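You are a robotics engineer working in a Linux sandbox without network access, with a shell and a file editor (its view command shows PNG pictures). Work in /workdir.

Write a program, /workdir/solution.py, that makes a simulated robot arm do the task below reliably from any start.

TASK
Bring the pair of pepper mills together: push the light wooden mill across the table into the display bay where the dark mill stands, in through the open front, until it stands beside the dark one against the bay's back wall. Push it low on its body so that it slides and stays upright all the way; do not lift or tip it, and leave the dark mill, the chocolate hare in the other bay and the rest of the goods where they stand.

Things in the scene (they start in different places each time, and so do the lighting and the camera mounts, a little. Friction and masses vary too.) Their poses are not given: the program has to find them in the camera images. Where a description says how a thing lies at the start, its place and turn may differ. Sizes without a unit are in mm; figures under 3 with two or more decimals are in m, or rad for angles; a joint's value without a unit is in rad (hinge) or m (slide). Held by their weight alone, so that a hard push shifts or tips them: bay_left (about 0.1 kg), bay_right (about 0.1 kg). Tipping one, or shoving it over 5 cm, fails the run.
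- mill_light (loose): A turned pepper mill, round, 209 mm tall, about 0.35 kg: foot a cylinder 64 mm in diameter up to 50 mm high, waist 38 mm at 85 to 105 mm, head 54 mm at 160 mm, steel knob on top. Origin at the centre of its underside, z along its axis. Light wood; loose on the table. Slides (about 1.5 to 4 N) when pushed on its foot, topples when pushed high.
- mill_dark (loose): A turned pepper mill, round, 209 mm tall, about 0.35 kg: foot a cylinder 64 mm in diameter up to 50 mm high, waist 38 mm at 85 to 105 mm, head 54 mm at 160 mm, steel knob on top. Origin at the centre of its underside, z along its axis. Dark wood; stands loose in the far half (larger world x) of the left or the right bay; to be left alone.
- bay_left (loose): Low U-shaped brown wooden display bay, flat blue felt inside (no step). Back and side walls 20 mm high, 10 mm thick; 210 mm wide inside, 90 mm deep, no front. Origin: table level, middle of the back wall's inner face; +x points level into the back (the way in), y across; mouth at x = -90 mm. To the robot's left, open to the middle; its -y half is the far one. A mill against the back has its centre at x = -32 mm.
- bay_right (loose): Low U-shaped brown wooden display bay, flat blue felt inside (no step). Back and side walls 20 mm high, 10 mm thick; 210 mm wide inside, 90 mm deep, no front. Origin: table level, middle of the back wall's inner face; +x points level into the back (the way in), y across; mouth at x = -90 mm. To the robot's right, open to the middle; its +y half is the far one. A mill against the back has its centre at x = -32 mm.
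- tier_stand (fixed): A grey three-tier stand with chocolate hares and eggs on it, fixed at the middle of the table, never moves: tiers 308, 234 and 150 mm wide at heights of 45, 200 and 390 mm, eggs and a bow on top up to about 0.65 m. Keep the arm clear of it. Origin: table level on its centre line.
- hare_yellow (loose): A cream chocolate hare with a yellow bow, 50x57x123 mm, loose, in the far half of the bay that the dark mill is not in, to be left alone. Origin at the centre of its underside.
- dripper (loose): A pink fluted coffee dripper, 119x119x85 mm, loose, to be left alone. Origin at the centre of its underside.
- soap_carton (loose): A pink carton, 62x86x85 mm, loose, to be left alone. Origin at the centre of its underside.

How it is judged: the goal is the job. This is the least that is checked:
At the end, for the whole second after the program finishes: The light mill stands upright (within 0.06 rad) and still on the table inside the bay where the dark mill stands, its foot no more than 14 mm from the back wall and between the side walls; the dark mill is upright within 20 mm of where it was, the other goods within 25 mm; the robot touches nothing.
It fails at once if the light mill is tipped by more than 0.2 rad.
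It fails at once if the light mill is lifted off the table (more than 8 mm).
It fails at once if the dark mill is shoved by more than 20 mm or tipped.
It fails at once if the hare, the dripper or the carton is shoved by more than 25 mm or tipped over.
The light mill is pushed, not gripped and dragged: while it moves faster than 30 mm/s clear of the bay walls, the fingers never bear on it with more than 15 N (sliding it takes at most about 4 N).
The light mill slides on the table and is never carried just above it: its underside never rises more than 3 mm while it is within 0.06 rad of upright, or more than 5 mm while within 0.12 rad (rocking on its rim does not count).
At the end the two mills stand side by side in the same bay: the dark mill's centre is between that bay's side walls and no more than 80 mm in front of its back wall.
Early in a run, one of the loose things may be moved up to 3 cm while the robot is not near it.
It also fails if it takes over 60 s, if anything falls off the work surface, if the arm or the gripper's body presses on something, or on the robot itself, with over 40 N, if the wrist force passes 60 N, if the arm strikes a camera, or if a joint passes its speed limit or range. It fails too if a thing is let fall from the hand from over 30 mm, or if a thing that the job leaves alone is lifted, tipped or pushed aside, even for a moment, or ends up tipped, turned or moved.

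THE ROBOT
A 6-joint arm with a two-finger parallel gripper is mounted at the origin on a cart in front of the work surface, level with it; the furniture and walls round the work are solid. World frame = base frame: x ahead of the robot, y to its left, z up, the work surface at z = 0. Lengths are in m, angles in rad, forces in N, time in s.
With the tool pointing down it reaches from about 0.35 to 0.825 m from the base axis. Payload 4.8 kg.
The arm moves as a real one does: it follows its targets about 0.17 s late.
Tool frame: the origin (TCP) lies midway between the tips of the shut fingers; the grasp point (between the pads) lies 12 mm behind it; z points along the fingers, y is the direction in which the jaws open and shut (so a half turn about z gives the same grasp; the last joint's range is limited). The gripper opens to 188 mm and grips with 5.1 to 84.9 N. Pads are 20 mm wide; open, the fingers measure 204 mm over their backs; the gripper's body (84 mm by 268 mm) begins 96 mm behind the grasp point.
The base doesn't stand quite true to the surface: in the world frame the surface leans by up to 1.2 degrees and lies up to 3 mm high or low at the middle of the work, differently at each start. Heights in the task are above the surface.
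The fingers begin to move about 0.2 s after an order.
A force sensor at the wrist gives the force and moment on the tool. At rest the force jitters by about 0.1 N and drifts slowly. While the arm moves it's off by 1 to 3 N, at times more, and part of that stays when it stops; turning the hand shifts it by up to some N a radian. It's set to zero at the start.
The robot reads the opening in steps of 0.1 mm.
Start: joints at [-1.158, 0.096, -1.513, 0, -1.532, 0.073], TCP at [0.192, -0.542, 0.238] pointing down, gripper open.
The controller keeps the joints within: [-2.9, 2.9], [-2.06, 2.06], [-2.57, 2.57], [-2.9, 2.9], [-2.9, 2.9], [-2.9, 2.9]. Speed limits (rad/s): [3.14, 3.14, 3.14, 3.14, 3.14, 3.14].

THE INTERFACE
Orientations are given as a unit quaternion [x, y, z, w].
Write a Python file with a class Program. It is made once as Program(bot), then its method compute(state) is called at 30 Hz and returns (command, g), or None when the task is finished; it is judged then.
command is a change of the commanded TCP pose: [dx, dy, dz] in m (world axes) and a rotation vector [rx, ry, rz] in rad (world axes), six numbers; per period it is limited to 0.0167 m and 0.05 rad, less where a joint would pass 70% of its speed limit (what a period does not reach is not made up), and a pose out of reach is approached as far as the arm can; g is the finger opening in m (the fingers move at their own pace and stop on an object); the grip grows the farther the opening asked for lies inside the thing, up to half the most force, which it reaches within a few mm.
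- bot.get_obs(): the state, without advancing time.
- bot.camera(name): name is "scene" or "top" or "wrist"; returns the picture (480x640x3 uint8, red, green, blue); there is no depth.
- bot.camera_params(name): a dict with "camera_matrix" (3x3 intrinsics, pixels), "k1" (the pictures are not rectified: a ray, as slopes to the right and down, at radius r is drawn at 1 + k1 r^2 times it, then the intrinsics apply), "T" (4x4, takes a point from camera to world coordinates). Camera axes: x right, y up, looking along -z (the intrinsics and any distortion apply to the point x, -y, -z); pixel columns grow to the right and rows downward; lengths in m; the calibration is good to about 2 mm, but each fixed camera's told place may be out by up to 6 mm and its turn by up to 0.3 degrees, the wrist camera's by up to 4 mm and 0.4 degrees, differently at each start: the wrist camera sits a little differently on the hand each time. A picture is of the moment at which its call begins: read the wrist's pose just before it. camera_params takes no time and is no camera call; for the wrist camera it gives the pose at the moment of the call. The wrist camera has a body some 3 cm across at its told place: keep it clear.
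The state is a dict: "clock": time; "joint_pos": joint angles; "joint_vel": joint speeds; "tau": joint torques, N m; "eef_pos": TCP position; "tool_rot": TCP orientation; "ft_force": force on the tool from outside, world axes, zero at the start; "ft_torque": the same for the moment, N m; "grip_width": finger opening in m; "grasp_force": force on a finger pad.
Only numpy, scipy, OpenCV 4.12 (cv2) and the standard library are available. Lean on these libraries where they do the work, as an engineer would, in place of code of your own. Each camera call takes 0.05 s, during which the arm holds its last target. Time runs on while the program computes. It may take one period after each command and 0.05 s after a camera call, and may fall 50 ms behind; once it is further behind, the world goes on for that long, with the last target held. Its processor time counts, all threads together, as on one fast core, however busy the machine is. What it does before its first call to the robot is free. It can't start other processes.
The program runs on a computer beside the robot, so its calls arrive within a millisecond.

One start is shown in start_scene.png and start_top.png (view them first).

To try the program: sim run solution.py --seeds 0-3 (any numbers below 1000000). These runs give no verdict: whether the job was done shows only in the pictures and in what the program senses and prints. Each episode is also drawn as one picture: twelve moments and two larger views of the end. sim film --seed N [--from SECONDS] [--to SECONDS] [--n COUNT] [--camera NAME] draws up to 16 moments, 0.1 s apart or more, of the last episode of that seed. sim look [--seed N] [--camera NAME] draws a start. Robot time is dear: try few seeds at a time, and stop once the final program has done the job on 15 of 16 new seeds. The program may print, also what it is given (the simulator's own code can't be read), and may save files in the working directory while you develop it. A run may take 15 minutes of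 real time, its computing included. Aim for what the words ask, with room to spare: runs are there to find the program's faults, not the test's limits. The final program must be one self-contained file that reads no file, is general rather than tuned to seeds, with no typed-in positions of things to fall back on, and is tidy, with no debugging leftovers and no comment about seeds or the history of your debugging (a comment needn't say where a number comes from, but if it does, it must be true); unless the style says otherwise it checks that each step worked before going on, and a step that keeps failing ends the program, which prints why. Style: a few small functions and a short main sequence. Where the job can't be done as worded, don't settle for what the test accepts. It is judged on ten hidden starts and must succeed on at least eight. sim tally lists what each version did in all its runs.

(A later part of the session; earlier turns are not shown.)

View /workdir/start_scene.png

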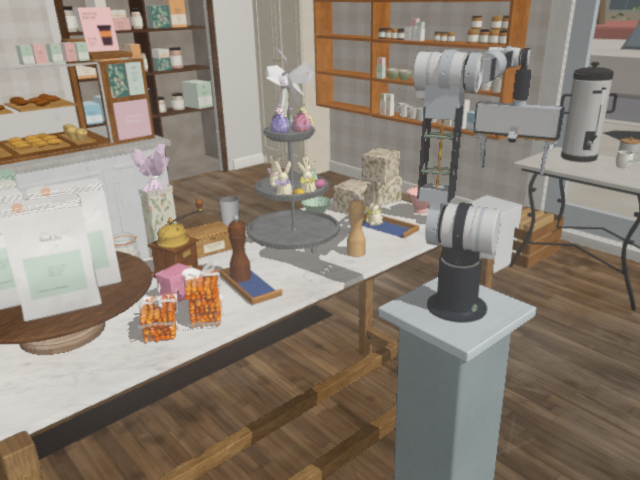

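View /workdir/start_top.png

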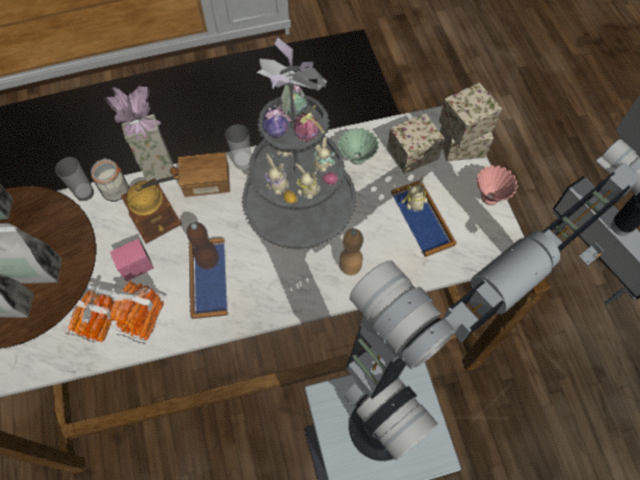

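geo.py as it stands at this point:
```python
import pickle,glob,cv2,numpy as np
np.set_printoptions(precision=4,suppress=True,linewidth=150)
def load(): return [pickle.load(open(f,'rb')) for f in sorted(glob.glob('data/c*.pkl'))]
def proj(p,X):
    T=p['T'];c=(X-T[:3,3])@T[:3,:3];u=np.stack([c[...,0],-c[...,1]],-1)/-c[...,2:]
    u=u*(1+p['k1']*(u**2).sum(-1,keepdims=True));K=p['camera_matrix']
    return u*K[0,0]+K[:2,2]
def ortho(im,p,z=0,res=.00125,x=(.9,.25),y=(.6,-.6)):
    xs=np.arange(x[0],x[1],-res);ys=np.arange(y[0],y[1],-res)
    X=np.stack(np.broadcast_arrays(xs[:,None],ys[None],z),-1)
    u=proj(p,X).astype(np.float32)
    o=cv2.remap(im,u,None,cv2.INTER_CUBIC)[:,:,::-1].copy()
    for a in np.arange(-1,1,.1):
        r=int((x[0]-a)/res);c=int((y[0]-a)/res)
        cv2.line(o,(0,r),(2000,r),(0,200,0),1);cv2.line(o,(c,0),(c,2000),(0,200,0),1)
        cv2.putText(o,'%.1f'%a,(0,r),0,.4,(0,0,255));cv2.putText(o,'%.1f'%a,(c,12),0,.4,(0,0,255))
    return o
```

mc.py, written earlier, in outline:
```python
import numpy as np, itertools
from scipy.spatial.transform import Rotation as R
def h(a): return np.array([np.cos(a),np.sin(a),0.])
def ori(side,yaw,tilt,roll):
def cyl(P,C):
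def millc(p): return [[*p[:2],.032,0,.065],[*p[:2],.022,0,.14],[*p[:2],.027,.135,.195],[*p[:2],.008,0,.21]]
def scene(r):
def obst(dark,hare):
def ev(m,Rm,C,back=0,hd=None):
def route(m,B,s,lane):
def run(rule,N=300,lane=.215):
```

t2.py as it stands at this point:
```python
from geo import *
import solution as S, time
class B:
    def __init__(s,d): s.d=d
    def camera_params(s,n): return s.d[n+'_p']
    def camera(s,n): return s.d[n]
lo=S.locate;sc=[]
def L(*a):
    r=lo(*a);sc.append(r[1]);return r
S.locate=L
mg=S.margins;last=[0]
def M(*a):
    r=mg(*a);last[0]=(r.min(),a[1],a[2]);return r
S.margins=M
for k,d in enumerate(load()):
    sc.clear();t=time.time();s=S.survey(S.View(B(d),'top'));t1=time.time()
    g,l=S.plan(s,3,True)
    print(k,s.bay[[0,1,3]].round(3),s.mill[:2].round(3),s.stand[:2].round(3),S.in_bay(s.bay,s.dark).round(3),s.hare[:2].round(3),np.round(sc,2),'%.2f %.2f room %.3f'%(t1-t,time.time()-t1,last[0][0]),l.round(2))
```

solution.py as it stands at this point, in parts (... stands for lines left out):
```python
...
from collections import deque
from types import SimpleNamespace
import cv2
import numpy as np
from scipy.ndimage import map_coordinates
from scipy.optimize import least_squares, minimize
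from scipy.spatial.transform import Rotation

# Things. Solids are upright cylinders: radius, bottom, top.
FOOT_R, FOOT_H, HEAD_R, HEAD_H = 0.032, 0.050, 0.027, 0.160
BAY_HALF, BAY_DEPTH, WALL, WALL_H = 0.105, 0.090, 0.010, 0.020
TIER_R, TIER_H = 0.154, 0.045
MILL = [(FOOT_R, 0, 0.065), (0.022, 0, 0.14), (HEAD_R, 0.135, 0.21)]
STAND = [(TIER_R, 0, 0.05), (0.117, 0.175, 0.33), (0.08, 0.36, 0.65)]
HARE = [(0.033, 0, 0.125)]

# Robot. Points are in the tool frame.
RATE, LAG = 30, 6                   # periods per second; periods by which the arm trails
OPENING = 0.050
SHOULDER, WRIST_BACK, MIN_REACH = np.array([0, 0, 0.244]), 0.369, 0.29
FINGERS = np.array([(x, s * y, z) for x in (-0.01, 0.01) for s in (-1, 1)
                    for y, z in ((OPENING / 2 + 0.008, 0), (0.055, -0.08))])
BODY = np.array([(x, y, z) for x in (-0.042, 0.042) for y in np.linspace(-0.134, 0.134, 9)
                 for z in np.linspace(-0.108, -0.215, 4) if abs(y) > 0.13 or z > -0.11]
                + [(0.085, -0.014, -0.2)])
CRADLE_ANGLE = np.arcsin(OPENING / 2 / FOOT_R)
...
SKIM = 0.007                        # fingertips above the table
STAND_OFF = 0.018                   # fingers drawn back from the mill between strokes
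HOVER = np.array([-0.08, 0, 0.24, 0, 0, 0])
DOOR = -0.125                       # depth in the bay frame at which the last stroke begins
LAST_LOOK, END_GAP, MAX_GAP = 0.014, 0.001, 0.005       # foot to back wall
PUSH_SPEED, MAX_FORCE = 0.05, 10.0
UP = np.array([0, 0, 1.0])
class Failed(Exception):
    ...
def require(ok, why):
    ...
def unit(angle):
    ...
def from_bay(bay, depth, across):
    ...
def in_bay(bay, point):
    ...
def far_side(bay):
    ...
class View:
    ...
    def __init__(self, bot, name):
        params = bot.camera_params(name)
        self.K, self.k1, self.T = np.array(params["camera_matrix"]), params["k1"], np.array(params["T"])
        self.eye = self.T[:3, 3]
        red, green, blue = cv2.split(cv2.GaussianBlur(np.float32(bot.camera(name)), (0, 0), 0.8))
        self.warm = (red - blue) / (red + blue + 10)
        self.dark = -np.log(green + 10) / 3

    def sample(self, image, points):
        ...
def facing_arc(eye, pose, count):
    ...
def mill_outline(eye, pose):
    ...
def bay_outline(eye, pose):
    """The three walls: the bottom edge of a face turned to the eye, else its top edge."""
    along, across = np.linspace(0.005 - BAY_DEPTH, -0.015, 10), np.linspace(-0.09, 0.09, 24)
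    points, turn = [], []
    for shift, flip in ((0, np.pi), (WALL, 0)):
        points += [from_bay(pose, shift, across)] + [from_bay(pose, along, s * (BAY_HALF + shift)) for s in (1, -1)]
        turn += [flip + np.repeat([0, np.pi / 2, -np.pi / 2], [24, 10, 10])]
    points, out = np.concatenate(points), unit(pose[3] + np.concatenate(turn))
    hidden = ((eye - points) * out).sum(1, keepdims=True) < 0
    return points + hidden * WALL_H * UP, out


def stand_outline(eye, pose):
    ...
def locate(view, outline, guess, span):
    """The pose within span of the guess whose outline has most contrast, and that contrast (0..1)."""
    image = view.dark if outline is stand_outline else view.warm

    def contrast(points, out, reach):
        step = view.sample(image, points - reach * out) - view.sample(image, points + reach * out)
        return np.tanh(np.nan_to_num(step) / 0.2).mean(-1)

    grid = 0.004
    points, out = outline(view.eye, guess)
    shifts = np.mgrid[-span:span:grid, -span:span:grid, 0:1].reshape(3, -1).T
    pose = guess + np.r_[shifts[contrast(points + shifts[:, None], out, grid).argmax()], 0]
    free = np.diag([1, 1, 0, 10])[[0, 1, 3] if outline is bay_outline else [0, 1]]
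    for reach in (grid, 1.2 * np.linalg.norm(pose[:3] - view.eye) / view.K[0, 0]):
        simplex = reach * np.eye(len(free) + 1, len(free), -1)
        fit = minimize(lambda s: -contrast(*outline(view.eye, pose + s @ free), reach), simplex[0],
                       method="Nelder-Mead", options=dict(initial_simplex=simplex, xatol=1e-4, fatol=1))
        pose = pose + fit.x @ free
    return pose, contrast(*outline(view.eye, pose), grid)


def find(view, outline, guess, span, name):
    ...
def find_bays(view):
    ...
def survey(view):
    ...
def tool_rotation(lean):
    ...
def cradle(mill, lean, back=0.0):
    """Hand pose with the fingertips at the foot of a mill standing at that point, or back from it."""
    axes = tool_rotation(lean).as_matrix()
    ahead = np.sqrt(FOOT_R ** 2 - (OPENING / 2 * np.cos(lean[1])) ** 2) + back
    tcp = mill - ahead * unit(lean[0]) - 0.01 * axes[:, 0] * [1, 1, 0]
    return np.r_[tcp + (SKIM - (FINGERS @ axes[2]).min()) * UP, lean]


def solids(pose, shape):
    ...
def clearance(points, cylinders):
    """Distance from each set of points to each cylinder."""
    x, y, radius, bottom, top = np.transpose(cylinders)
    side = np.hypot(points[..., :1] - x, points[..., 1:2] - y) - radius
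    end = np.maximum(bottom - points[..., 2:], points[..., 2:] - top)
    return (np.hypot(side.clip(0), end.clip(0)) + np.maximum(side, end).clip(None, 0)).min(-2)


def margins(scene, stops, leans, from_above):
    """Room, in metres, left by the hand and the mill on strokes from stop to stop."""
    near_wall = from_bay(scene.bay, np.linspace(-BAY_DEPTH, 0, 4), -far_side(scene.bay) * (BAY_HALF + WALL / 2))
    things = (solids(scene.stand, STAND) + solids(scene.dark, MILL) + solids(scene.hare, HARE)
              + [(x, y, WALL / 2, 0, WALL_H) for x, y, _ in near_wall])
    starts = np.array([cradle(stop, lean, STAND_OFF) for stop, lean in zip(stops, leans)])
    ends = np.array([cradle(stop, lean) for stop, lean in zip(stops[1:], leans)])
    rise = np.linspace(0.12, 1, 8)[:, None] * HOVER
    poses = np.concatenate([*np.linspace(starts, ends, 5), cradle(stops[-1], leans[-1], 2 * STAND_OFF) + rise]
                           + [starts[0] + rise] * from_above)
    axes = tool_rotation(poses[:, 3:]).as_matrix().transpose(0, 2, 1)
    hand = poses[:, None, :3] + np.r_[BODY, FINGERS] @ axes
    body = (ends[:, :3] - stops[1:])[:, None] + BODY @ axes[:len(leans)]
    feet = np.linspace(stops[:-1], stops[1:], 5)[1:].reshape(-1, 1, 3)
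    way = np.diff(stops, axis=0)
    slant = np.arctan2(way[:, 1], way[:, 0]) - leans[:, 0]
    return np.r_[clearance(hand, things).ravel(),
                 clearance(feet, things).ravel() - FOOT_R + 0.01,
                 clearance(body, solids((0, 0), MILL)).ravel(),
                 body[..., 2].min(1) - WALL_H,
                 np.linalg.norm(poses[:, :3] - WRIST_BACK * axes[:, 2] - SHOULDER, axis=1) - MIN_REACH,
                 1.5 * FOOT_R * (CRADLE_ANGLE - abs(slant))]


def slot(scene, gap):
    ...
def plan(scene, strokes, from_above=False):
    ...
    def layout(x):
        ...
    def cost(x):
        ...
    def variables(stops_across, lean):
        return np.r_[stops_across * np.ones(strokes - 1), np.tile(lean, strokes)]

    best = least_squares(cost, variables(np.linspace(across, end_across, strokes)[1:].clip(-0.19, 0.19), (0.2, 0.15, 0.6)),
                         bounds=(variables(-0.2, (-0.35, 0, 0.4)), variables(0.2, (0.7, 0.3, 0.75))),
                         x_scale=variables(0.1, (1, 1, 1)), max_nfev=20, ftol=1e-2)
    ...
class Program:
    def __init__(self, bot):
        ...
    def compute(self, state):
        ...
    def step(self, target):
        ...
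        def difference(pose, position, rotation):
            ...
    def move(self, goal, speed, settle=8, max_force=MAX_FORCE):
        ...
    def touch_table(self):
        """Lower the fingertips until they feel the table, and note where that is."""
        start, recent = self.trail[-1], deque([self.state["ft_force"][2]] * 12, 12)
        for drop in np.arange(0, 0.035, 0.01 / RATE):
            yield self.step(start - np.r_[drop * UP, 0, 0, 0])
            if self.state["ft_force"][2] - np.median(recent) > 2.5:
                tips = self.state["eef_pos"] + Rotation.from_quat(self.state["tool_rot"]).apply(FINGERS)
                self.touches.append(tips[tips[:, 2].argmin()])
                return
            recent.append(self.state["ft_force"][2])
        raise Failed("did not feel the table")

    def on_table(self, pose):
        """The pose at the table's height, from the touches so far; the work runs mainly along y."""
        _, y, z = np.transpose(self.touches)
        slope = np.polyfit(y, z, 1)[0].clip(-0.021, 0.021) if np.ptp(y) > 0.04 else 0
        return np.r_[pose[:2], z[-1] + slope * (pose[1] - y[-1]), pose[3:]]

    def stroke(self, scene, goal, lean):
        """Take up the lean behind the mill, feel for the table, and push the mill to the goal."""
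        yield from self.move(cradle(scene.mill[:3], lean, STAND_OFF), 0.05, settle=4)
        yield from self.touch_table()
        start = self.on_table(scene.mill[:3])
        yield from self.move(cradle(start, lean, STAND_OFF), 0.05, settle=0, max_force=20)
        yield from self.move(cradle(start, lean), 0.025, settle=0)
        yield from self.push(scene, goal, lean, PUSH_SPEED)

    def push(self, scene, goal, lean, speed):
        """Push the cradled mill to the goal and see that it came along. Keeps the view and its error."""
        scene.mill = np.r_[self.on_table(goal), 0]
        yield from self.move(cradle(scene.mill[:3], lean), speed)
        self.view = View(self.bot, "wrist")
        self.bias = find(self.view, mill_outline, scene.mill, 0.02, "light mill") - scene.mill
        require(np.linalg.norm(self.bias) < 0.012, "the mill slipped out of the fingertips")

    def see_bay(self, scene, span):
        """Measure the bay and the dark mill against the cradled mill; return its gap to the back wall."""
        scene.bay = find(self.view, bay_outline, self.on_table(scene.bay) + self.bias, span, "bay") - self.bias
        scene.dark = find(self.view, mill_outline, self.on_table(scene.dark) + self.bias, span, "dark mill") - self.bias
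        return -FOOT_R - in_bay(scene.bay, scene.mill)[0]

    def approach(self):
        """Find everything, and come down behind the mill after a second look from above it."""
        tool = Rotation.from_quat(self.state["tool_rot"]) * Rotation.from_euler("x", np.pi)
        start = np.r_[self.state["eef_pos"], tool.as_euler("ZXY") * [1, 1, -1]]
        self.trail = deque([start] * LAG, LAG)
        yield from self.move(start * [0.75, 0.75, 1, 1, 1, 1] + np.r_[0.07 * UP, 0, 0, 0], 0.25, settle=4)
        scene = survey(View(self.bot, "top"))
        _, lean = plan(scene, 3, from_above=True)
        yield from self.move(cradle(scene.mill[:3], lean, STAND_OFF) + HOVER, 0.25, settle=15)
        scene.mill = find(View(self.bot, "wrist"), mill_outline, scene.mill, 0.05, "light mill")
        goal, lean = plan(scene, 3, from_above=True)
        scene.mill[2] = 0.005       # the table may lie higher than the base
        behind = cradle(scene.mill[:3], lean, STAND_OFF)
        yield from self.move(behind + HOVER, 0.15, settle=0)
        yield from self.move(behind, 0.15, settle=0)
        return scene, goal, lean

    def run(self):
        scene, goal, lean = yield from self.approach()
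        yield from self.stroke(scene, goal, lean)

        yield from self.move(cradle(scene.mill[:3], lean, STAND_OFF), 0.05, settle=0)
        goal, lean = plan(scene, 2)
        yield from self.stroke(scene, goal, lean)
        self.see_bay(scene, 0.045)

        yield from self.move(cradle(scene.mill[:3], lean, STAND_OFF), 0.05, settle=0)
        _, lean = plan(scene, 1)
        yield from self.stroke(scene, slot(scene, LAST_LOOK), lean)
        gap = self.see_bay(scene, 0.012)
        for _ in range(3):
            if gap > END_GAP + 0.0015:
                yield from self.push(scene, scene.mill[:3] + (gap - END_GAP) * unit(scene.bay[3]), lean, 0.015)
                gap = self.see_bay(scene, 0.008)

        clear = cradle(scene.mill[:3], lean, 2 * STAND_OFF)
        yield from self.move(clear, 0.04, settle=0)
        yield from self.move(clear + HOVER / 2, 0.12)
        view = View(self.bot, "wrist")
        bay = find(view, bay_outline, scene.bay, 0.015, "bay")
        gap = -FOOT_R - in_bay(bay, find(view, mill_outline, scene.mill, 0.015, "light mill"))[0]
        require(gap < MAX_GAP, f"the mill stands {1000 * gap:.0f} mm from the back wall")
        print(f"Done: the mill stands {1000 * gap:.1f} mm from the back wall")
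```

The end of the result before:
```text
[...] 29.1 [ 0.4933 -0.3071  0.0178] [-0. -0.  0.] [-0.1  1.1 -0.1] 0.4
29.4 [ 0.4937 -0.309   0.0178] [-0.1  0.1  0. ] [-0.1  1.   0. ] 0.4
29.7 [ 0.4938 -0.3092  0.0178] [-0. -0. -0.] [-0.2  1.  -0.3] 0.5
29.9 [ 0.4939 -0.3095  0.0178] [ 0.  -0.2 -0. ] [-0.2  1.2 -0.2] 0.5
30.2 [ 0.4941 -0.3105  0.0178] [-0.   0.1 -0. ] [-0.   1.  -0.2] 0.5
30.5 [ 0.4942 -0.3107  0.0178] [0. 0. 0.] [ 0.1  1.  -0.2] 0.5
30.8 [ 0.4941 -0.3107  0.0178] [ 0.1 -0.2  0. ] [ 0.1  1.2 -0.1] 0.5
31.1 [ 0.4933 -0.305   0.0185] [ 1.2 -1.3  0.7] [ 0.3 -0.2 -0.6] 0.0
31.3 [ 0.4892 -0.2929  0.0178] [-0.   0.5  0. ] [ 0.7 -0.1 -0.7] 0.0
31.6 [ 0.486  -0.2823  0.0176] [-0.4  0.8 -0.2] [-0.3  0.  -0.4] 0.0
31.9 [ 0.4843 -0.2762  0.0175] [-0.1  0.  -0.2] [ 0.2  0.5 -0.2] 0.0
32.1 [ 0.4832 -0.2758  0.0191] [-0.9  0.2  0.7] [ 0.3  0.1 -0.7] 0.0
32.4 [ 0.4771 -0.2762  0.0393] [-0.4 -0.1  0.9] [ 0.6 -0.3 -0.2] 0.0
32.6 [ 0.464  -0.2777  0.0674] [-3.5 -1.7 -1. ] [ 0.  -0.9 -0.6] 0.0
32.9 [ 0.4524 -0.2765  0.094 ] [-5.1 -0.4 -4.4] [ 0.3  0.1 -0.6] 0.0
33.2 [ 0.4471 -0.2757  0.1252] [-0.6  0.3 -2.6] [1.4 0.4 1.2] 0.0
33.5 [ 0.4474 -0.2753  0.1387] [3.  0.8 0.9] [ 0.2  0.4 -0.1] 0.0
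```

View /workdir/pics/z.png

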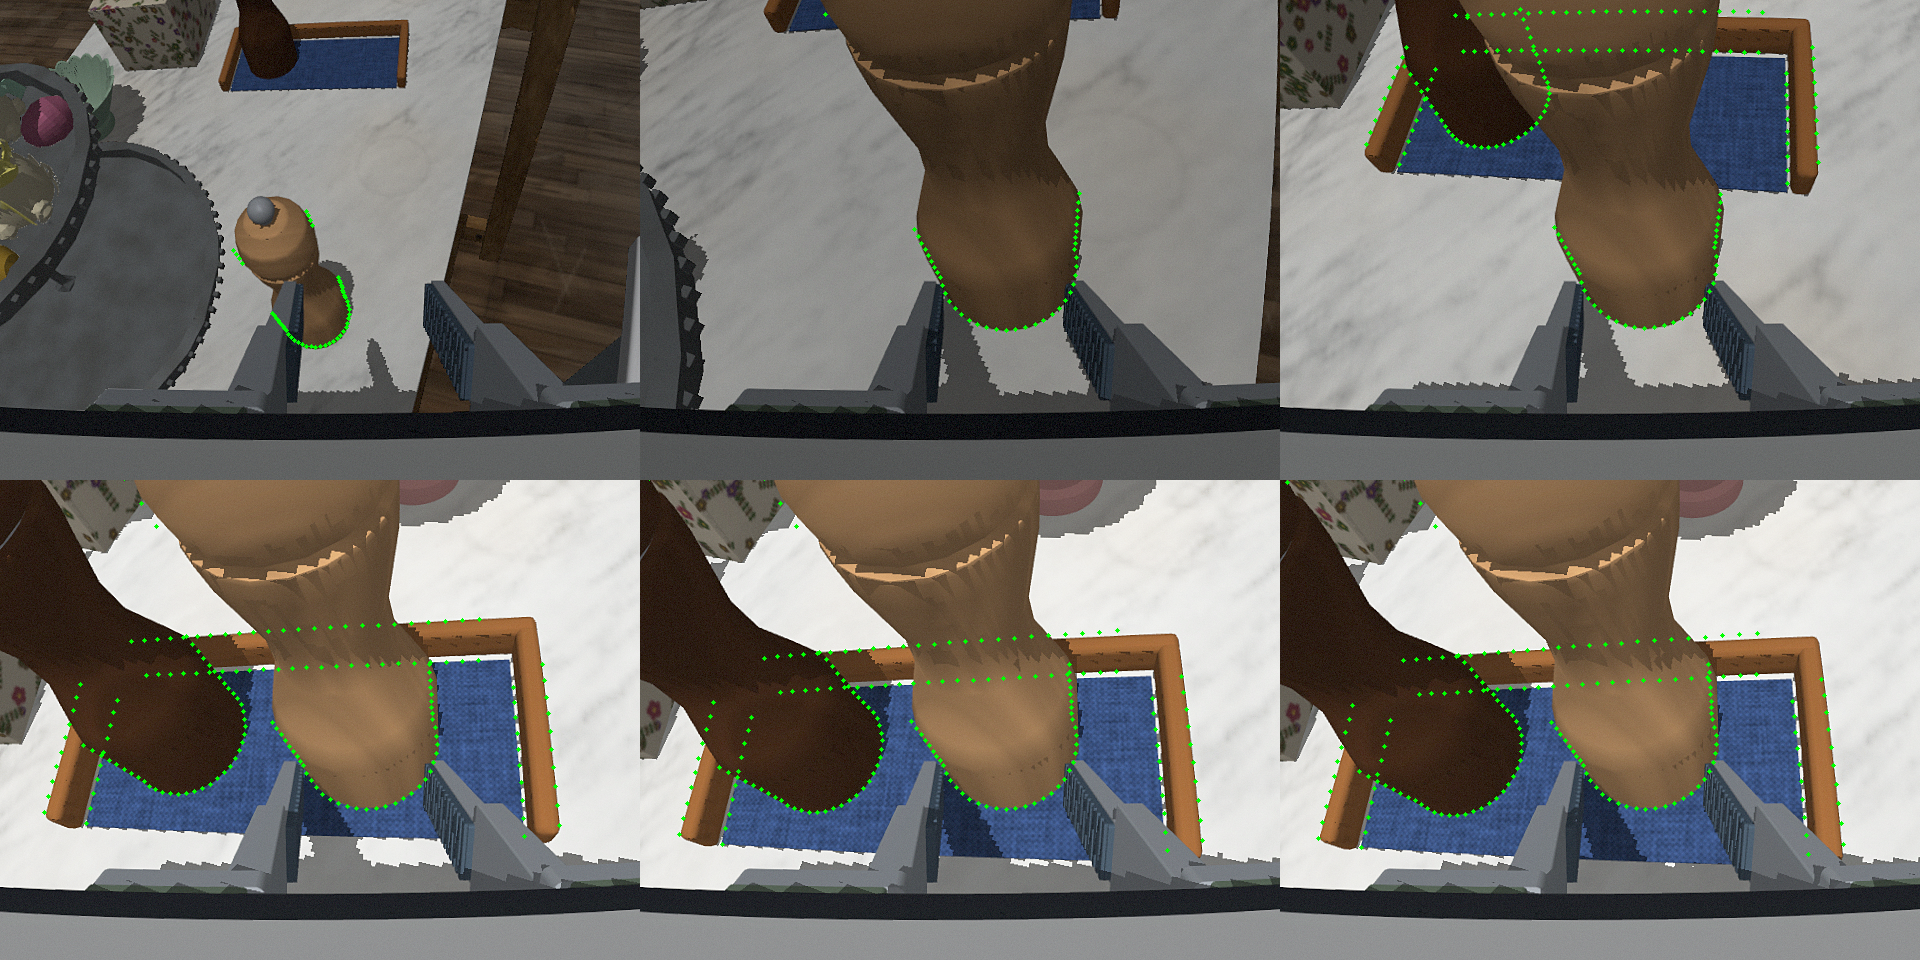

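```bash
cd /workdir; cat > t3.py <<'E'
from geo import *
import solution as S,sys
from scipy.optimize import minimize
from scipy.spatial.transform import Rotation as R
L=pickle.load(open('data/r000.pkl','rb'))
class B:
    def __init__(s,v): s.v=v
    def camera_params(s,n): return s.v[2]
    def camera(s,n): return s.v[3]
for vn,o,g,sp,pose,sc in L['fits']:
    if L['views'][vn][1]!='wrist':continue
    v=S.View(B(L['views'][vn]),'');ol=getattr(S,o)
    im=v.warm.clip(.05) if o[0]=='b' else v.warm
    def c(p,r):
        P,out=ol(v.eye,p);return np.tanh(np.nan_to_num(v.sample(im,P-r*out)-v.sample(im,P+r*out))/.2).mean()
    res=[]
    for idx in ([0,1,3],[0,1,2,3]):
        fr=np.diag([1,1,1,10])[[i for i in idx if i<3 or o[0]=='b']];p=pose
        for r in(.004,.0015,.0007):
            f=minimize(lambda s:-c(p+s@fr,r),np.zeros(len(fr)),method='Nelder-Mead',options=dict(initial_simplex=r*np.eye(len(fr)+1,len(fr),-1),xatol=5e-5,fatol=1));p=p+f.x@fr
        res+=[(p*1e3).round(1),round(-f.fun,2)]
    print(vn,o[:4],(pose*1e3).round(1),*res)
for s,_ in L['st'][::25]:
    z=R.from_quat(s['tool_rot']).as_matrix()[:,2];w=s['eef_pos']-.3692*z-[0,0,.244]
    f=.8*S.unit(np.arctan2(w[1],w[0]))-.6*S.UP;a=np.cross(f,z);a/=np.linalg.norm(a)
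    print(np.round([np.linalg.norm(w),np.linalg.norm(w+.0526*a),np.sqrt(.3863**2+.5367**2+2*.3863*.5367*np.cos(s['joint_pos'][2]))],3),s['joint_pos'].round(2))
E
python3 t3.py
```

View /workdir/pics/film_41_0.png

```text
1 mill [427.1  -1.8   5.  -48.2] [426.3  -0.4   5.  -48.2] 0.44 [429.5  -4.6 -12.3 -48.2] 0.48
2 mill [ 433.  -122.4    2.3    0. ] [ 433.3 -122.3    2.3    0. ] 0.46 [ 432.9 -121.7    5.5    0. ] 0.5
3 mill [ 477.  -241.2   -0.9    0. ] [ 477.7 -240.6   -0.9    0. ] 0.42 [ 476.8 -239.7    4.3    0. ] 0.45
3 bay_ [  543.7  -361.9    -2.2 -1369.2] [  541.7  -356.6    -2.2 -1356.3] 0.25 [  544.1  -360.3    -0.5 -1374.4] 0.24
3 mill [ 592.  -311.    -1.7    0. ] [ 591.9 -310.9   -1.7    0. ] 0.41 [ 587.2 -307.6    5.4    0. ] 0.42
4 mill [ 497.1 -324.    -1.9    0. ] [ 496.9 -324.1   -1.9    0. ] 0.55 [ 496.4 -323.4    3.3    0. ] 0.6
4 bay_ [  542.   -357.9    -2.3 -1370.9] [  542.6  -358.7    -2.3 -1341.7] 0.27 [  543.2  -359.1     0.4 -1364.9] 0.25
4 mill [ 590.4 -310.7   -1.7    0. ] [ 590.4 -310.7   -1.7    0. ] 0.68 [ 590.5 -310.7   -1.9    0. ] 0.68
5 mill [ 499. -333.   -2.    0.] [ 499. -333.   -2.    0.] 0.52 [ 503.8 -337.   -21.2    0. ] 0.45
5 bay_ [  543.4  -358.4    -2.3 -1347. ] [  540.5  -357.8    -2.3 -1367.1] 0.29 [  542.4  -356.1     0.3 -1366.8] 0.28
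5 mill [ 590.5 -310.5   -1.7    0. ] [ 590.7 -310.6   -1.7    0. ] 0.69 [ 590.  -310.3   -0.7    0. ] 0.69
6 mill [ 499.4 -334.5   -2.     0. ] [ 499.4 -334.5   -2.     0. ] 0.52 [ 501.6 -336.3  -10.7    0. ] 0.48
6 bay_ [  543.5  -358.3    -2.3 -1345.3] [  540.8  -357.6    -2.3 -1364.4] 0.28 [  542.7  -355.9    -0.1 -1366.2] 0.28
6 mill [ 590.5 -310.4   -1.7    0. ] [ 590.8 -310.5   -1.7    0. ] 0.7 [ 590.7 -310.5   -1.6    0. ] 0.7
7 bay_ [  543.2  -358.3    -2.3 -1340.2] [  543.1  -358.5    -2.3 -1336.3] 0.27 [  542.6  -355.3     3.5 -1334.7] 0.26
7 mill [ 498.7 -335.    -2.     0. ] [ 498.8 -335.1   -2.     0. ] 0.77 [ 499.5 -335.8   -5.8    0. ] 0.78
[0.678 0.68  0.677] [-1.16  0.1  -1.52  0.   -1.53  0.07]
[0.63  0.632 0.629] [-1.14 -0.15 -1.67  0.   -1.62  0.09]
[0.591 0.594 0.589] [-1.11 -0.34 -1.79  0.01 -1.66  0.13]
[0.443 0.436 0.435] [-0.38 -0.94 -2.21 -0.18 -1.61  0.84]
[0.417 0.387 0.395] [ 0.78 -0.8  -2.32 -0.57 -1.75  1.99]
[0.456 0.425 0.432] [ 0.96 -0.52 -2.22 -0.63 -1.75  2.24]
[0.447 0.416 0.423] [ 0.95 -0.57 -2.24 -0.63 -1.76  2.21]
[0.406 0.377 0.381] [ 0.87 -0.45 -2.35 -0.64 -1.53  2.29]
[0.39  0.366 0.363] [ 0.78 -0.19 -2.4  -0.71 -1.24  2.43]
[0.391 0.368 0.363] [ 0.77 -0.12 -2.4  -0.73 -1.18  2.46]
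[0.391 0.369 0.364] [ 0.77 -0.11 -2.4  -0.73 -1.17  2.47]
[0.389 0.367 0.362] [ 0.77 -0.11 -2.4  -0.74 -1.17  2.47]
[0.389 0.366 0.362] [ 0.75 -0.13 -2.4  -0.74 -1.17  2.45]
[0.383 0.359 0.355] [ 0.72 -0.14 -2.42 -0.75 -1.15  2.43]
[0.363 0.339 0.335] [ 0.62 -0.2  -2.47 -0.79 -1.11  2.37]
[0.346 0.321 0.317] [ 0.52 -0.26 -2.52 -0.82 -1.06  2.3 ]
[0.335 0.309 0.305] [ 0.4  -0.3  -2.55 -0.85 -1.    2.23]
[0.334 0.308 0.304] [ 0.42 -0.3  -2.55 -0.85 -1.01  2.24]
[0.333 0.307 0.304] [ 0.44 -0.32 -2.55 -0.81 -1.01  2.19]
[0.33  0.305 0.301] [ 0.43 -0.31 -2.56 -0.82 -0.99  2.2 ]
[0.329 0.304 0.3  ] [ 0.43 -0.32 -2.56 -0.82 -1.    2.19]
[0.332 0.306 0.302] [ 0.4  -0.32 -2.56 -0.82 -0.98  2.17]
[0.332 0.306 0.302] [ 0.35 -0.32 -2.56 -0.83 -0.96  2.14]
[0.337 0.311 0.307] [ 0.23 -0.3  -2.55 -0.87 -0.88  2.07]
[0.348 0.321 0.317] [ 0.1  -0.26 -2.52 -0.9  -0.79  2.  ]
[0.361 0.334 0.329] [-0.   -0.22 -2.49 -0.92 -0.72  1.94]
[0.358 0.331 0.326] [ 0.02 -0.23 -2.49 -0.92 -0.74  1.95]
[0.354 0.327 0.322] [ 0.06 -0.24 -2.51 -0.94 -0.76  2.09]
[0.353 0.327 0.321] [ 0.06 -0.22 -2.51 -0.96 -0.75  2.12]
[0.353 0.326 0.321] [ 0.06 -0.23 -2.51 -0.94 -0.76  2.1 ]
[0.359 0.332 0.327] [ 0.02 -0.22 -2.49 -0.95 -0.73  2.08]
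[0.364 0.336 0.331] [-0.03 -0.2  -2.48 -0.97 -0.7   2.05]
[0.378 0.351 0.344] [-0.14 -0.16 -2.45 -0.99 -0.63  1.99]
[0.391 0.364 0.357] [-0.22 -0.12 -2.41 -1.   -0.58  1.94]
[0.393 0.366 0.359] [-0.23 -0.11 -2.41 -1.   -0.57  1.93]
[0.395 0.368 0.361] [-0.24 -0.11 -2.4  -1.   -0.56  1.93]
[0.395 0.369 0.362] [-0.24 -0.1  -2.4  -1.   -0.56  1.92]
[0.381 0.354 0.348] [-0.18 -0.15 -2.44 -0.99 -0.6   1.96]
[0.375 0.346 0.343] [-0.15 -0.22 -2.45 -0.92 -0.66  1.9 ]
[0.379 0.344 0.352] [-0.14 -0.46 -2.43 -0.71 -0.85  1.62]
```

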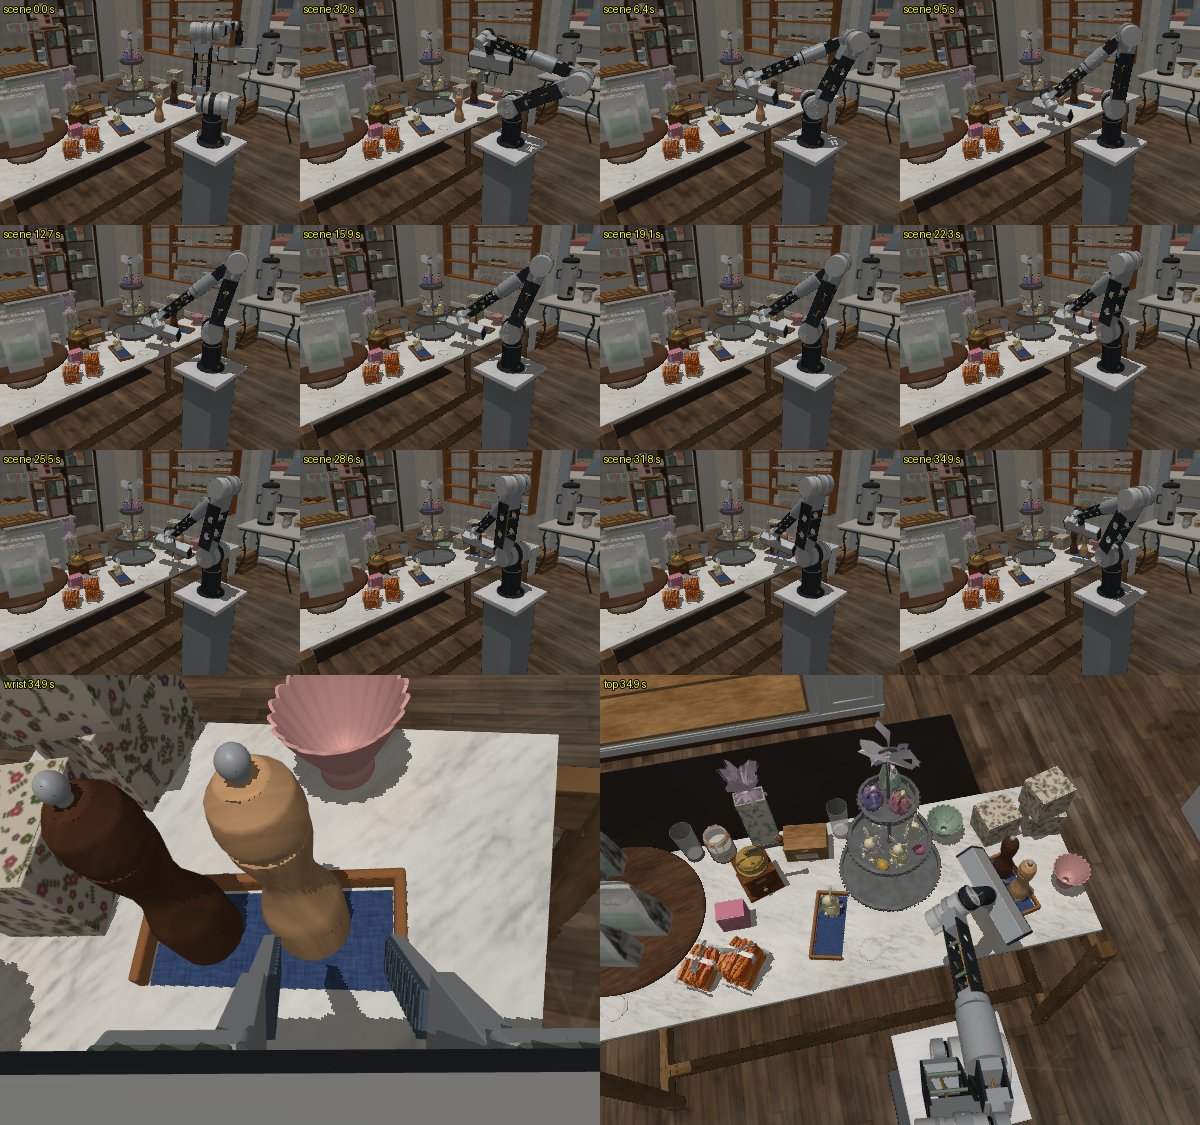

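```bash
cd /workdir; cat > t4.py <<'E'
from geo import *
import solution as S
L=pickle.load(open('data/r000.pkl','rb'))
bay=np.array([.5425,-.3565,0,-1.366]);rows=[]
for vn in (3,6):
  t,_,p,im=L['views'][vn];r=[]
  for z in (0,.02):
    d=np.arange(.03,-.11,-.0003);a=np.arange(.135,-.135,-.0003)
    X=bay[:3]+d[:,None,None]*S.unit(bay[3])+a[None,:,None]*S.unit(bay[3]+np.pi/2)+[0,0,z]
    o=cv2.remap(im,proj(p,X).astype(np.float32),None,cv2.INTER_CUBIC)[:,:,::-1].copy()
    for x in (0,.01,-.09): o[int((.03-x)/.0003),::6]=(0,255,0)
    for y in (.105,.115,-.105,-.115): o[::6,int((.135-y)/.0003)]=(0,255,0)
    r.append(o)
  rows.append(np.hstack(r));print(S.in_bay(bay,p['T'][:3,3]),p['T'][2,3])
cv2.imwrite('pics/z.png',np.vstack(rows))
E
python3 t4.py
```

View /workdir/pics/z.png

```text
[-0.214  -0.0668] 0.21998798790759574
[-0.1198 -0.0712] 0.219217423164376
```

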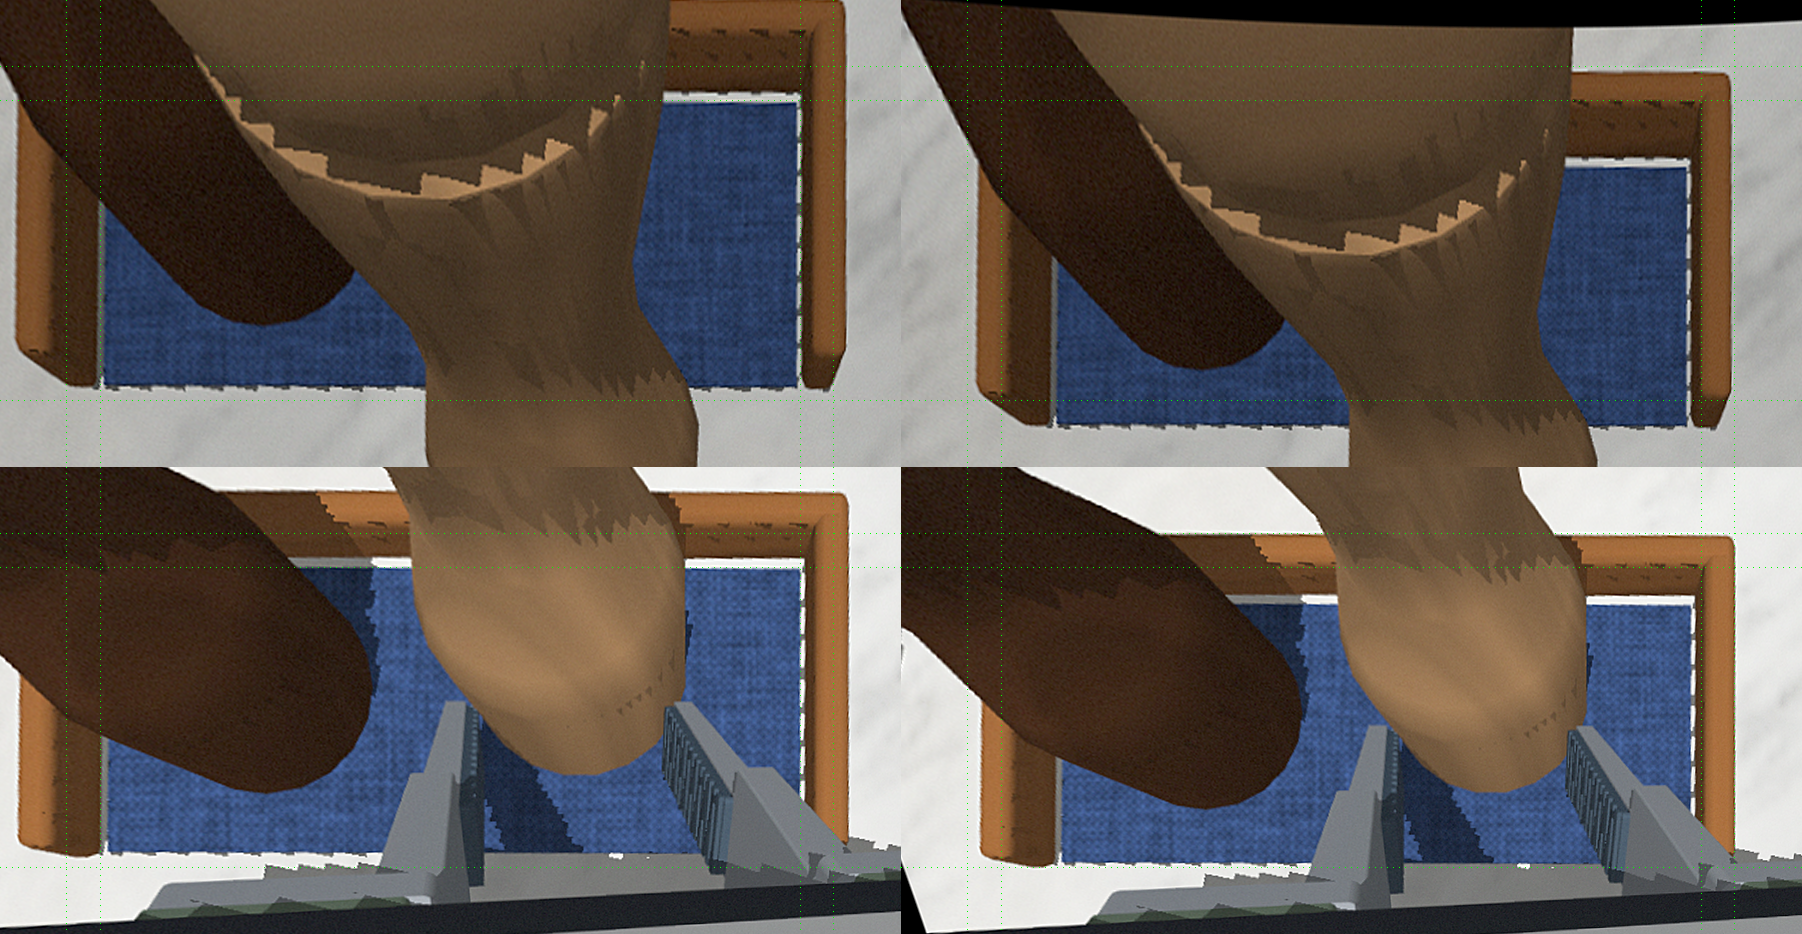

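```bash
cd /workdir; python3 - <<'E'
s=open('solution.py').read()
def rep(a,b):
    global s
    assert s.count(a)==1,a
    s=s.replace(a,b)
rep("""BAY_HALF, BAY_DEPTH, WALL, WALL_H = 0.105, 0.090, 0.010, 0.020
""","""BAY_HALF, BAY_DEPTH, WALL, WALL_H = 0.105, 0.090, 0.010, 0.020
ROUNDING = 0.0012                   # the walls' edges are rounded, so they look this much thinner
""")
rep("SHOULDER, WRIST_BACK, MIN_REACH = np.array([0, 0, 0.244]), 0.369, 0.29","SHOULDER, WRIST_BACK, WRIST_ASIDE, MIN_REACH = np.array([0, 0, 0.244]), 0.369, 0.053, 0.297")
rep("return points + hidden * WALL_H * UP, out","return points + hidden * WALL_H * UP - ROUNDING * out, out")
rep("    image = view.dark if outline is stand_outline else view.warm\n","    image = {mill_outline: view.warm, bay_outline: view.wood, stand_outline: view.dark}[outline]\n")
rep("        self.dark = -np","        self.wood = self.warm.clip(0.03)\n        self.dark = -np")
rep("""def margins(""",'''def reach(tcp, finger_axis):
    """Distance from the shoulder to the end of the forearm, for an arm that is nearly folded."""
    wrist = tcp - WRIST_BACK * finger_axis - SHOULDER
    hinge = np.cross(0.8 * unit(np.arctan2(wrist[:, 1], wrist[:, 0])) - 0.6 * UP, finger_axis)
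    return np.linalg.norm(wrist + WRIST_ASIDE * hinge / np.linalg.norm(hinge, axis=1, keepdims=True), axis=1)


def margins(''')
rep("np.linalg.norm(poses[:, :3] - WRIST_BACK * axes[:, 2] - SHOULDER, axis=1) - MIN_REACH","reach(poses[:, :3], axes[:, 2]) - MIN_REACH")
rep("max_nfev=20, ftol=1e-2","max_nfev=40, ftol=1e-3")
rep("""                self.touches.append(tips[tips[:, 2].argmin()])
""","""                self.touches.append(tips[tips[:, 2].argmin()])
                yield self.step(self.trail[0] + np.r_[0.002 * UP, 0, 0, 0])
""")
a=s.index("    def stroke(");b=s.index("    def see_bay(")
s=s[:a]+'''    def see_mill(self, scene):
        """Look whether the mill is in the cradle. Keeps the view, and its error at the mill."""
        self.view = View(self.bot, "wrist")
        self.bias = find(self.view, mill_outline, scene.mill, 0.03, "light mill") - scene.mill
        return np.linalg.norm(self.bias) < 0.012

'''+s[b:]
rep("    def approach(self):",'''    def seat(self, scene, lean):
        """Take up the lean behind the mill, feel for the table, and bring the fingertips to the foot."""
        for _ in range(3):
            yield from self.move(cradle(scene.mill, lean, STAND_OFF), 0.05, settle=4)
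            yield from self.touch_table()
            scene.mill = self.on_table(scene.mill)
            yield from self.move(cradle(scene.mill, lean, STAND_OFF), 0.05, settle=0, max_force=2 * MAX_FORCE)
            yield from self.move(cradle(scene.mill, lean), 0.025)
            if self.see_mill(scene):
                return
            yield from self.move(cradle(scene.mill, lean, STAND_OFF), 0.05, settle=0)
            scene.mill = scene.mill + self.bias
        raise Failed("cannot get the mill between the fingertips")

    def push(self, scene, goal, lean, speed=PUSH_SPEED):
        scene.mill = self.on_table(np.r_[goal, 0])
        yield from self.move(cradle(scene.mill, lean), speed)
        require(self.see_mill(scene), "the mill slipped out of the fingertips")

    def approach(self):''')
a=s.index("    def run(self):")
s=s[:a]+'''    def close_gap(self, scene, lean):
        """Nudge the mill the last millimetres, so that the light bay is not shoved."""
        for _ in range(4):
            gap = self.see_bay(scene, 0.012)
            if gap < END_GAP + 0.001:
                return
            yield from self.push(scene, scene.mill[:3] + (gap - END_GAP) * unit(scene.bay[3]), lean, 0.015)

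    def leave(self, scene, lean):
        """Draw the hand back and up, and check the result."""
        clear = cradle(scene.mill, lean, 2 * STAND_OFF)
        yield from self.move(clear, 0.04, settle=0)
        yield from self.move(clear + HOVER / 2, 0.12)
        view = View(self.bot, "wrist")
        bay = find(view, bay_outline, scene.bay, 0.015, "bay")
        gap = -FOOT_R - in_bay(bay, find(view, mill_outline, scene.mill, 0.015, "light mill"))[0]
        require(gap < MAX_GAP, f"the mill stands {1000 * gap:.0f} mm from the back wall")
        print(f"Done: the mill stands {1000 * gap:.1f} mm from the back wall")

    def run(self):
        scene, goal, lean = yield from self.approach()
        for strokes_left in (2, 1):
            yield from self.seat(scene, lean)
            yield from self.push(scene, goal, lean)
            if strokes_left == 1:
                self.see_bay(scene, 0.045)
            yield from self.move(cradle(scene.mill, lean, STAND_OFF), 0.05, settle=0)
            goal, lean = plan(scene, strokes_left)
        yield from self.seat(scene, lean)
        yield from self.push(scene, slot(scene, LAST_LOOK), lean)
        yield from self.close_gap(scene, lean)
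        yield from self.leave(scene, lean)
'''
s=s.replace("cradle(scene.mill[:3]","cradle(scene.mill")
rep("tcp = mill - ahead","tcp = mill[:3] - ahead")
open('solution.py','w').write(s)
E
cat > mc3.py <<'E'
import mc,solution as S,numpy as np,time,sys
from types import SimpleNamespace as N
from scipy.spatial.transform import Rotation as R
from scipy.optimize import least_squares
from multiprocessing import Pool
def fk(q):
    r=np.eye(3);c=[]
    for a,x in zip('zyyzyz',q*[1,1,-1,1,-1,1]): r=r@R.from_euler(a,x).as_matrix();c.append(r)
    return c[0]@[0,.0108,.2439]+c[1][:,2]*.3863+c[3]@[0,-.0526,.5367]+c[4][:,2]*.3692,r@np.diag([-1,-1,1])
def ik(p,q):
    T=S.tool_rotation(p[3:]).as_matrix()
    def f(q): a,b=fk(q);return np.r_[a-p[:3],.2*(b-T).ravel()]
    return least_squares(f,q,method='lm',xtol=1e-4).x
mg=S.margins;last=[0]
def M(*a):
    r=mg(*a);last[0]=r.min();return r
S.margins=M
def one(k):
    m,B,s,dk,hr=mc.scene(np.random.default_rng(k));p4=lambda p:np.r_[p,0]
    sc=N(bay=B[s],mill=p4(m),dark=p4(dk),hare=p4(hr),stand=p4(mc.ST));room=[];t=time.process_time()
    P=[np.array([.192,-.542,.238,-1.23,0,0]),np.array([.144,-.406,.308,-1.23,0,0])];xs=[];ls=[]
    try:
        for n in(3,2,1):
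            g,l=S.plan(sc,n,n==3);room.append(last[0]);b=S.cradle(sc.mill,l,S.STAND_OFF);ls.append(l)
            P+=[b+S.HOVER]*(n==3)+[b,S.cradle(g,l)];sc.mill=p4(g);xs.append(g[0])
    except S.Failed: print(k,'fail',n,last,m,B[s],hr);return [last[0]]+[np.nan]*9
    t=time.process_time()-t
    P.append(S.cradle(g,l,.036)+S.HOVER/2);q=np.array([-1.158,.096,-1.513,0,-1.532,.073]);Q=[]
    for i,(a,b) in enumerate(zip(P,P[1:])):
        for p in np.linspace(a,b,8 if i==1 else 4)[1:]: q=ik(p,q);Q.append(q)
    r=[min(room),min(xs),t,*np.abs(Q).max(0),np.abs(Q)[:,4].min()]
    if min(room)<.01 or r[5]>2.54 or r[8]>2.8: print(k,np.array(room),m,B[s],hr,np.array(r),np.ravel(ls).round(2))
    return r
r=np.array(Pool(4).map(one,range(200)))
print('room minx t J1..6 minJ5');print(np.nanpercentile(r,[0,2,10,50,90,98,100],axis=0))
E
export OMP_NUM_THREADS=1; time python3 mc3.py; python3 t2.py | cut -c1-170 | awk 'NR%3==0'
```

```text
43 fail 3 [np.float64(-0.011965194217921367)] [ 0.482 -0.144  0.   ] [0.51  0.318 0.    1.511] [ 0.525 -0.288  0.   ]
72 fail 2 [np.float64(-0.013651863371061779)] [ 0.501 -0.109  0.   ] [ 0.451 -0.32   0.    -1.567] [0.577 0.279 0.   ]
141 [0.004 0.021 0.028] [0.484 0.147 0.   ] [ 0.477 -0.358  0.    -1.518] [0.554 0.312 0.   ] [0.004 0.435 0.447 1.151 0.934 2.535 0.886 1.685 2.498 0.74 ] [-1.28  0.26  0.46 -1.32  0.15  0.59 -1.45  0.16  0.63]
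197 fail 3 [np.float64(-0.01337429959110073)] [0.443 0.091 0.   ] [ 0.539 -0.288  0.    -1.31 ] [0.494 0.235 0.   ]
13 [0.008 0.015 0.016] [ 0.505 -0.074  0.   ] [ 0.553 -0.319  0.    -1.528] [0.57  0.245 0.   ] [0.008 0.502 0.577 1.151 0.918 2.548 1.009 1.685 2.018 0.551] [-0.89  0.02  0.72 -1.02  0.23  0.48 -1.11  0.14  0.62]
59 fail 3 [np.float64(-0.01238381534105248)] [0.439 0.097 0.   ] [ 0.552 -0.291  0.    -1.562] [0.51  0.252 0.   ]
63 fail 3 [np.float64(-0.008777408995456305)] [0.429 0.117 0.   ] [ 0.477 -0.339  0.    -1.577] [0.517 0.258 0.   ]
112 [0.006 0.02  0.027] [0.428 0.081 0.   ] [ 0.536 -0.316  0.    -1.388] [0.499 0.248 0.   ] [0.006 0.444 0.381 1.151 1.032 2.534 0.908 1.725 2.484 0.668] [-1.28  0.27  0.45 -1.25  0.17  0.58 -1.28  0.16  0.63]
157 [0.028 0.031 0.031] [0.438 0.085 0.   ] [ 0.448 -0.386  0.    -1.541] [0.524 0.286 0.   ] [0.028 0.367 0.449 1.151 0.933 2.474 0.989 1.81  2.804 0.936] [-1.66  0.25  0.62 -1.54  0.11  0.67 -1.55  0.    0.75]
166 [0.004 0.029 0.029] [ 0.47  -0.088  0.   ] [0.47  0.408 0.    1.488] [ 0.542 -0.245  0.   ] [0.004 0.399 0.311 1.151 0.679 2.461 0.889 1.685 2.471 0.661] [ 1.55 -0.3   0.42  1.34 -0.15  0.66  1.43 -0.18  0.69]
126 [0.003 0.03  0.03 ] [0.45  0.102 0.   ] [ 0.548 -0.357  0.    -1.335] [0.515 0.256 0.   ] [0.003 0.418 0.297 1.151 0.958 2.521 1.03  1.689 2.673 0.625] [-1.53  0.3   0.42 -1.29  0.11  0.62 -1.3   0.16  0.68]
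172 [0.03  0.031 0.031] [0.432 0.101 0.   ] [ 0.491 -0.362  0.    -1.345] [0.529 0.296 0.   ] [0.03  0.366 0.504 1.151 0.937 2.473 1.055 1.835 2.84  0.838] [-1.72  0.25  0.62 -1.49  0.11  0.66 -1.38  0.    0.75]
12 fail 3 [np.float64(-0.004342703785901406)] [0.45  0.134 0.   ] [ 0.458 -0.414  0.    -1.54 ] [0.538 0.27  0.   ]
92 fail 3 [np.float64(-0.016437507216506185)] [ 0.462 -0.111  0.   ] [0.482 0.295 0.    1.54 ] [ 0.503 -0.226  0.   ]
147 fail 3 [np.float64(-0.011154000612260212)] [ 0.464 -0.088  0.   ] [0.489 0.3   0.    1.463] [ 0.503 -0.218  0.   ]
151 [0.016 0.022 0.026] [ 0.454 -0.04   0.   ] [ 0.446 -0.415  0.    -1.421] [0.572 0.298 0.   ] [0.016 0.402 0.633 1.151 0.998 2.546 1.063 1.703 2.519 0.752] [-1.27  0.18  0.75 -1.33  0.11  0.58 -1.48  0.    0.75]
192 [0.01  0.024 0.024] [ 0.421 -0.106  0.   ] [0.517 0.323 0.    1.479] [ 0.514 -0.271  0.   ] [0.01  0.414 0.553 1.151 0.729 2.492 0.827 1.689 2.513 0.541] [ 1.44 -0.3   0.46  1.13 -0.15  0.68  1.3  -0.3   0.6 ]
room minx t J1..6 minJ5
[[-0.016  0.346  0.188  1.151  0.604  2.437  0.764  1.685  1.855  0.378]
 [-0.012  0.361  0.236  1.151  0.621  2.446  0.792  1.685  1.988  0.413]
 [ 0.012  0.379  0.287  1.151  0.664  2.46   0.819  1.685  2.111  0.468]
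 [ 0.022  0.418  0.39   1.151  0.909  2.493  0.892  1.755  2.466  0.658]
 [ 0.028  0.451  0.515  1.151  1.017  2.525  1.03   1.851  2.63   0.857]
 [ 0.03   0.476  0.629  1.151  1.091  2.536  1.079  1.923  2.756  0.942]
 [ 0.031  0.502  0.686  1.151  1.159  2.548  1.193  1.94   2.84   0.978]]
2 [ 0.517 -0.298 -1.574] [ 0.469 -0.03 ] [0.669 0.051] [-0.041  0.064] [0.559 0.33 ] [0.9  0.82 0.63 0.87 0.8  0.48] 0.41 0.28 room 0.017 [-1.16  0.14  0.75]
5 [ 0.454 -0.327 -1.584] [0.432 0.061] [0.656 0.042] [-0.039  0.066] [0.537 0.353] [0.8  0.9  0.8  0.64 0.77 0.58] 0.32 0.23 room 0.025 [-1.48  0.17  0.69]
8 [ 0.554 -0.422 -1.479] [0.427 0.007] [0.66  0.043] [-0.04   0.059] [0.597 0.283] [0.79 0.9  0.87 0.67 0.84 0.61] 0.30 0.18 room 0.026 [-1.37  0.16  0.72]
11 [0.469 0.311 1.305] [0.425 0.073] [0.649 0.047] [-0.038 -0.059] [ 0.501 -0.346] [0.84 0.82 0.48 0.83 0.77 0.49] 0.26 0.25 room 0.023 [ 1.3  -0.15  0.71]
14 [0.55  0.391 1.308] [0.42  0.067] [0.657 0.049] [-0.041 -0.057] [ 0.603 -0.346] [0.72 0.74 0.4  0.69 0.5  0.54] 0.38 0.28 room 0.028 [ 1.23 -0.15  0.69]
17 [0.522 0.336 1.407] [ 0.443 -0.11 ] [0.652 0.046] [-0.041 -0.065] [ 0.554 -0.31 ] [0.7  0.72 0.42 0.67 0.53 0.52] 0.41 0.25 room 0.021 [ 1.19 -0.24  0.62]
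20 [ 0.499 -0.36  -1.559] [0.467 0.078] [0.669 0.052] [-0.037  0.059] [0.553 0.277] [0.81 0.78 0.73 0.52 0.52 0.35] 0.40 0.27 room 0.021 [-1.52  0.29  0.61]
23 [0.484 0.395 1.332] [ 0.434 -0.033] [0.661 0.04 ] [-0.04  -0.061] [ 0.543 -0.311] [0.85 0.81 0.63 0.87 0.78 0.58] 0.35 0.20 room 0.030 [ 1.55 -0.16  0.67]
26 [0.443 0.29  1.509] [ 0.459 -0.028] [0.652 0.051] [-0.042 -0.065] [ 0.537 -0.341] [0.69 0.75 0.42 0.78 0.63 0.53] 0.35 0.24 room 0.021 [ 1.64 -0.16  0.72]
29 [0.549 0.341 1.313] [0.439 0.08 ] [0.661 0.054] [-0.041 -0.06 ] [ 0.588 -0.3  ] [0.79 0.8  0.52 0.85 0.74 0.47] 0.35 0.29 room 0.026 [ 1.1  -0.11  0.73]

real	0m28.487s
user	1m43.251s
sys	0m0.277s
```

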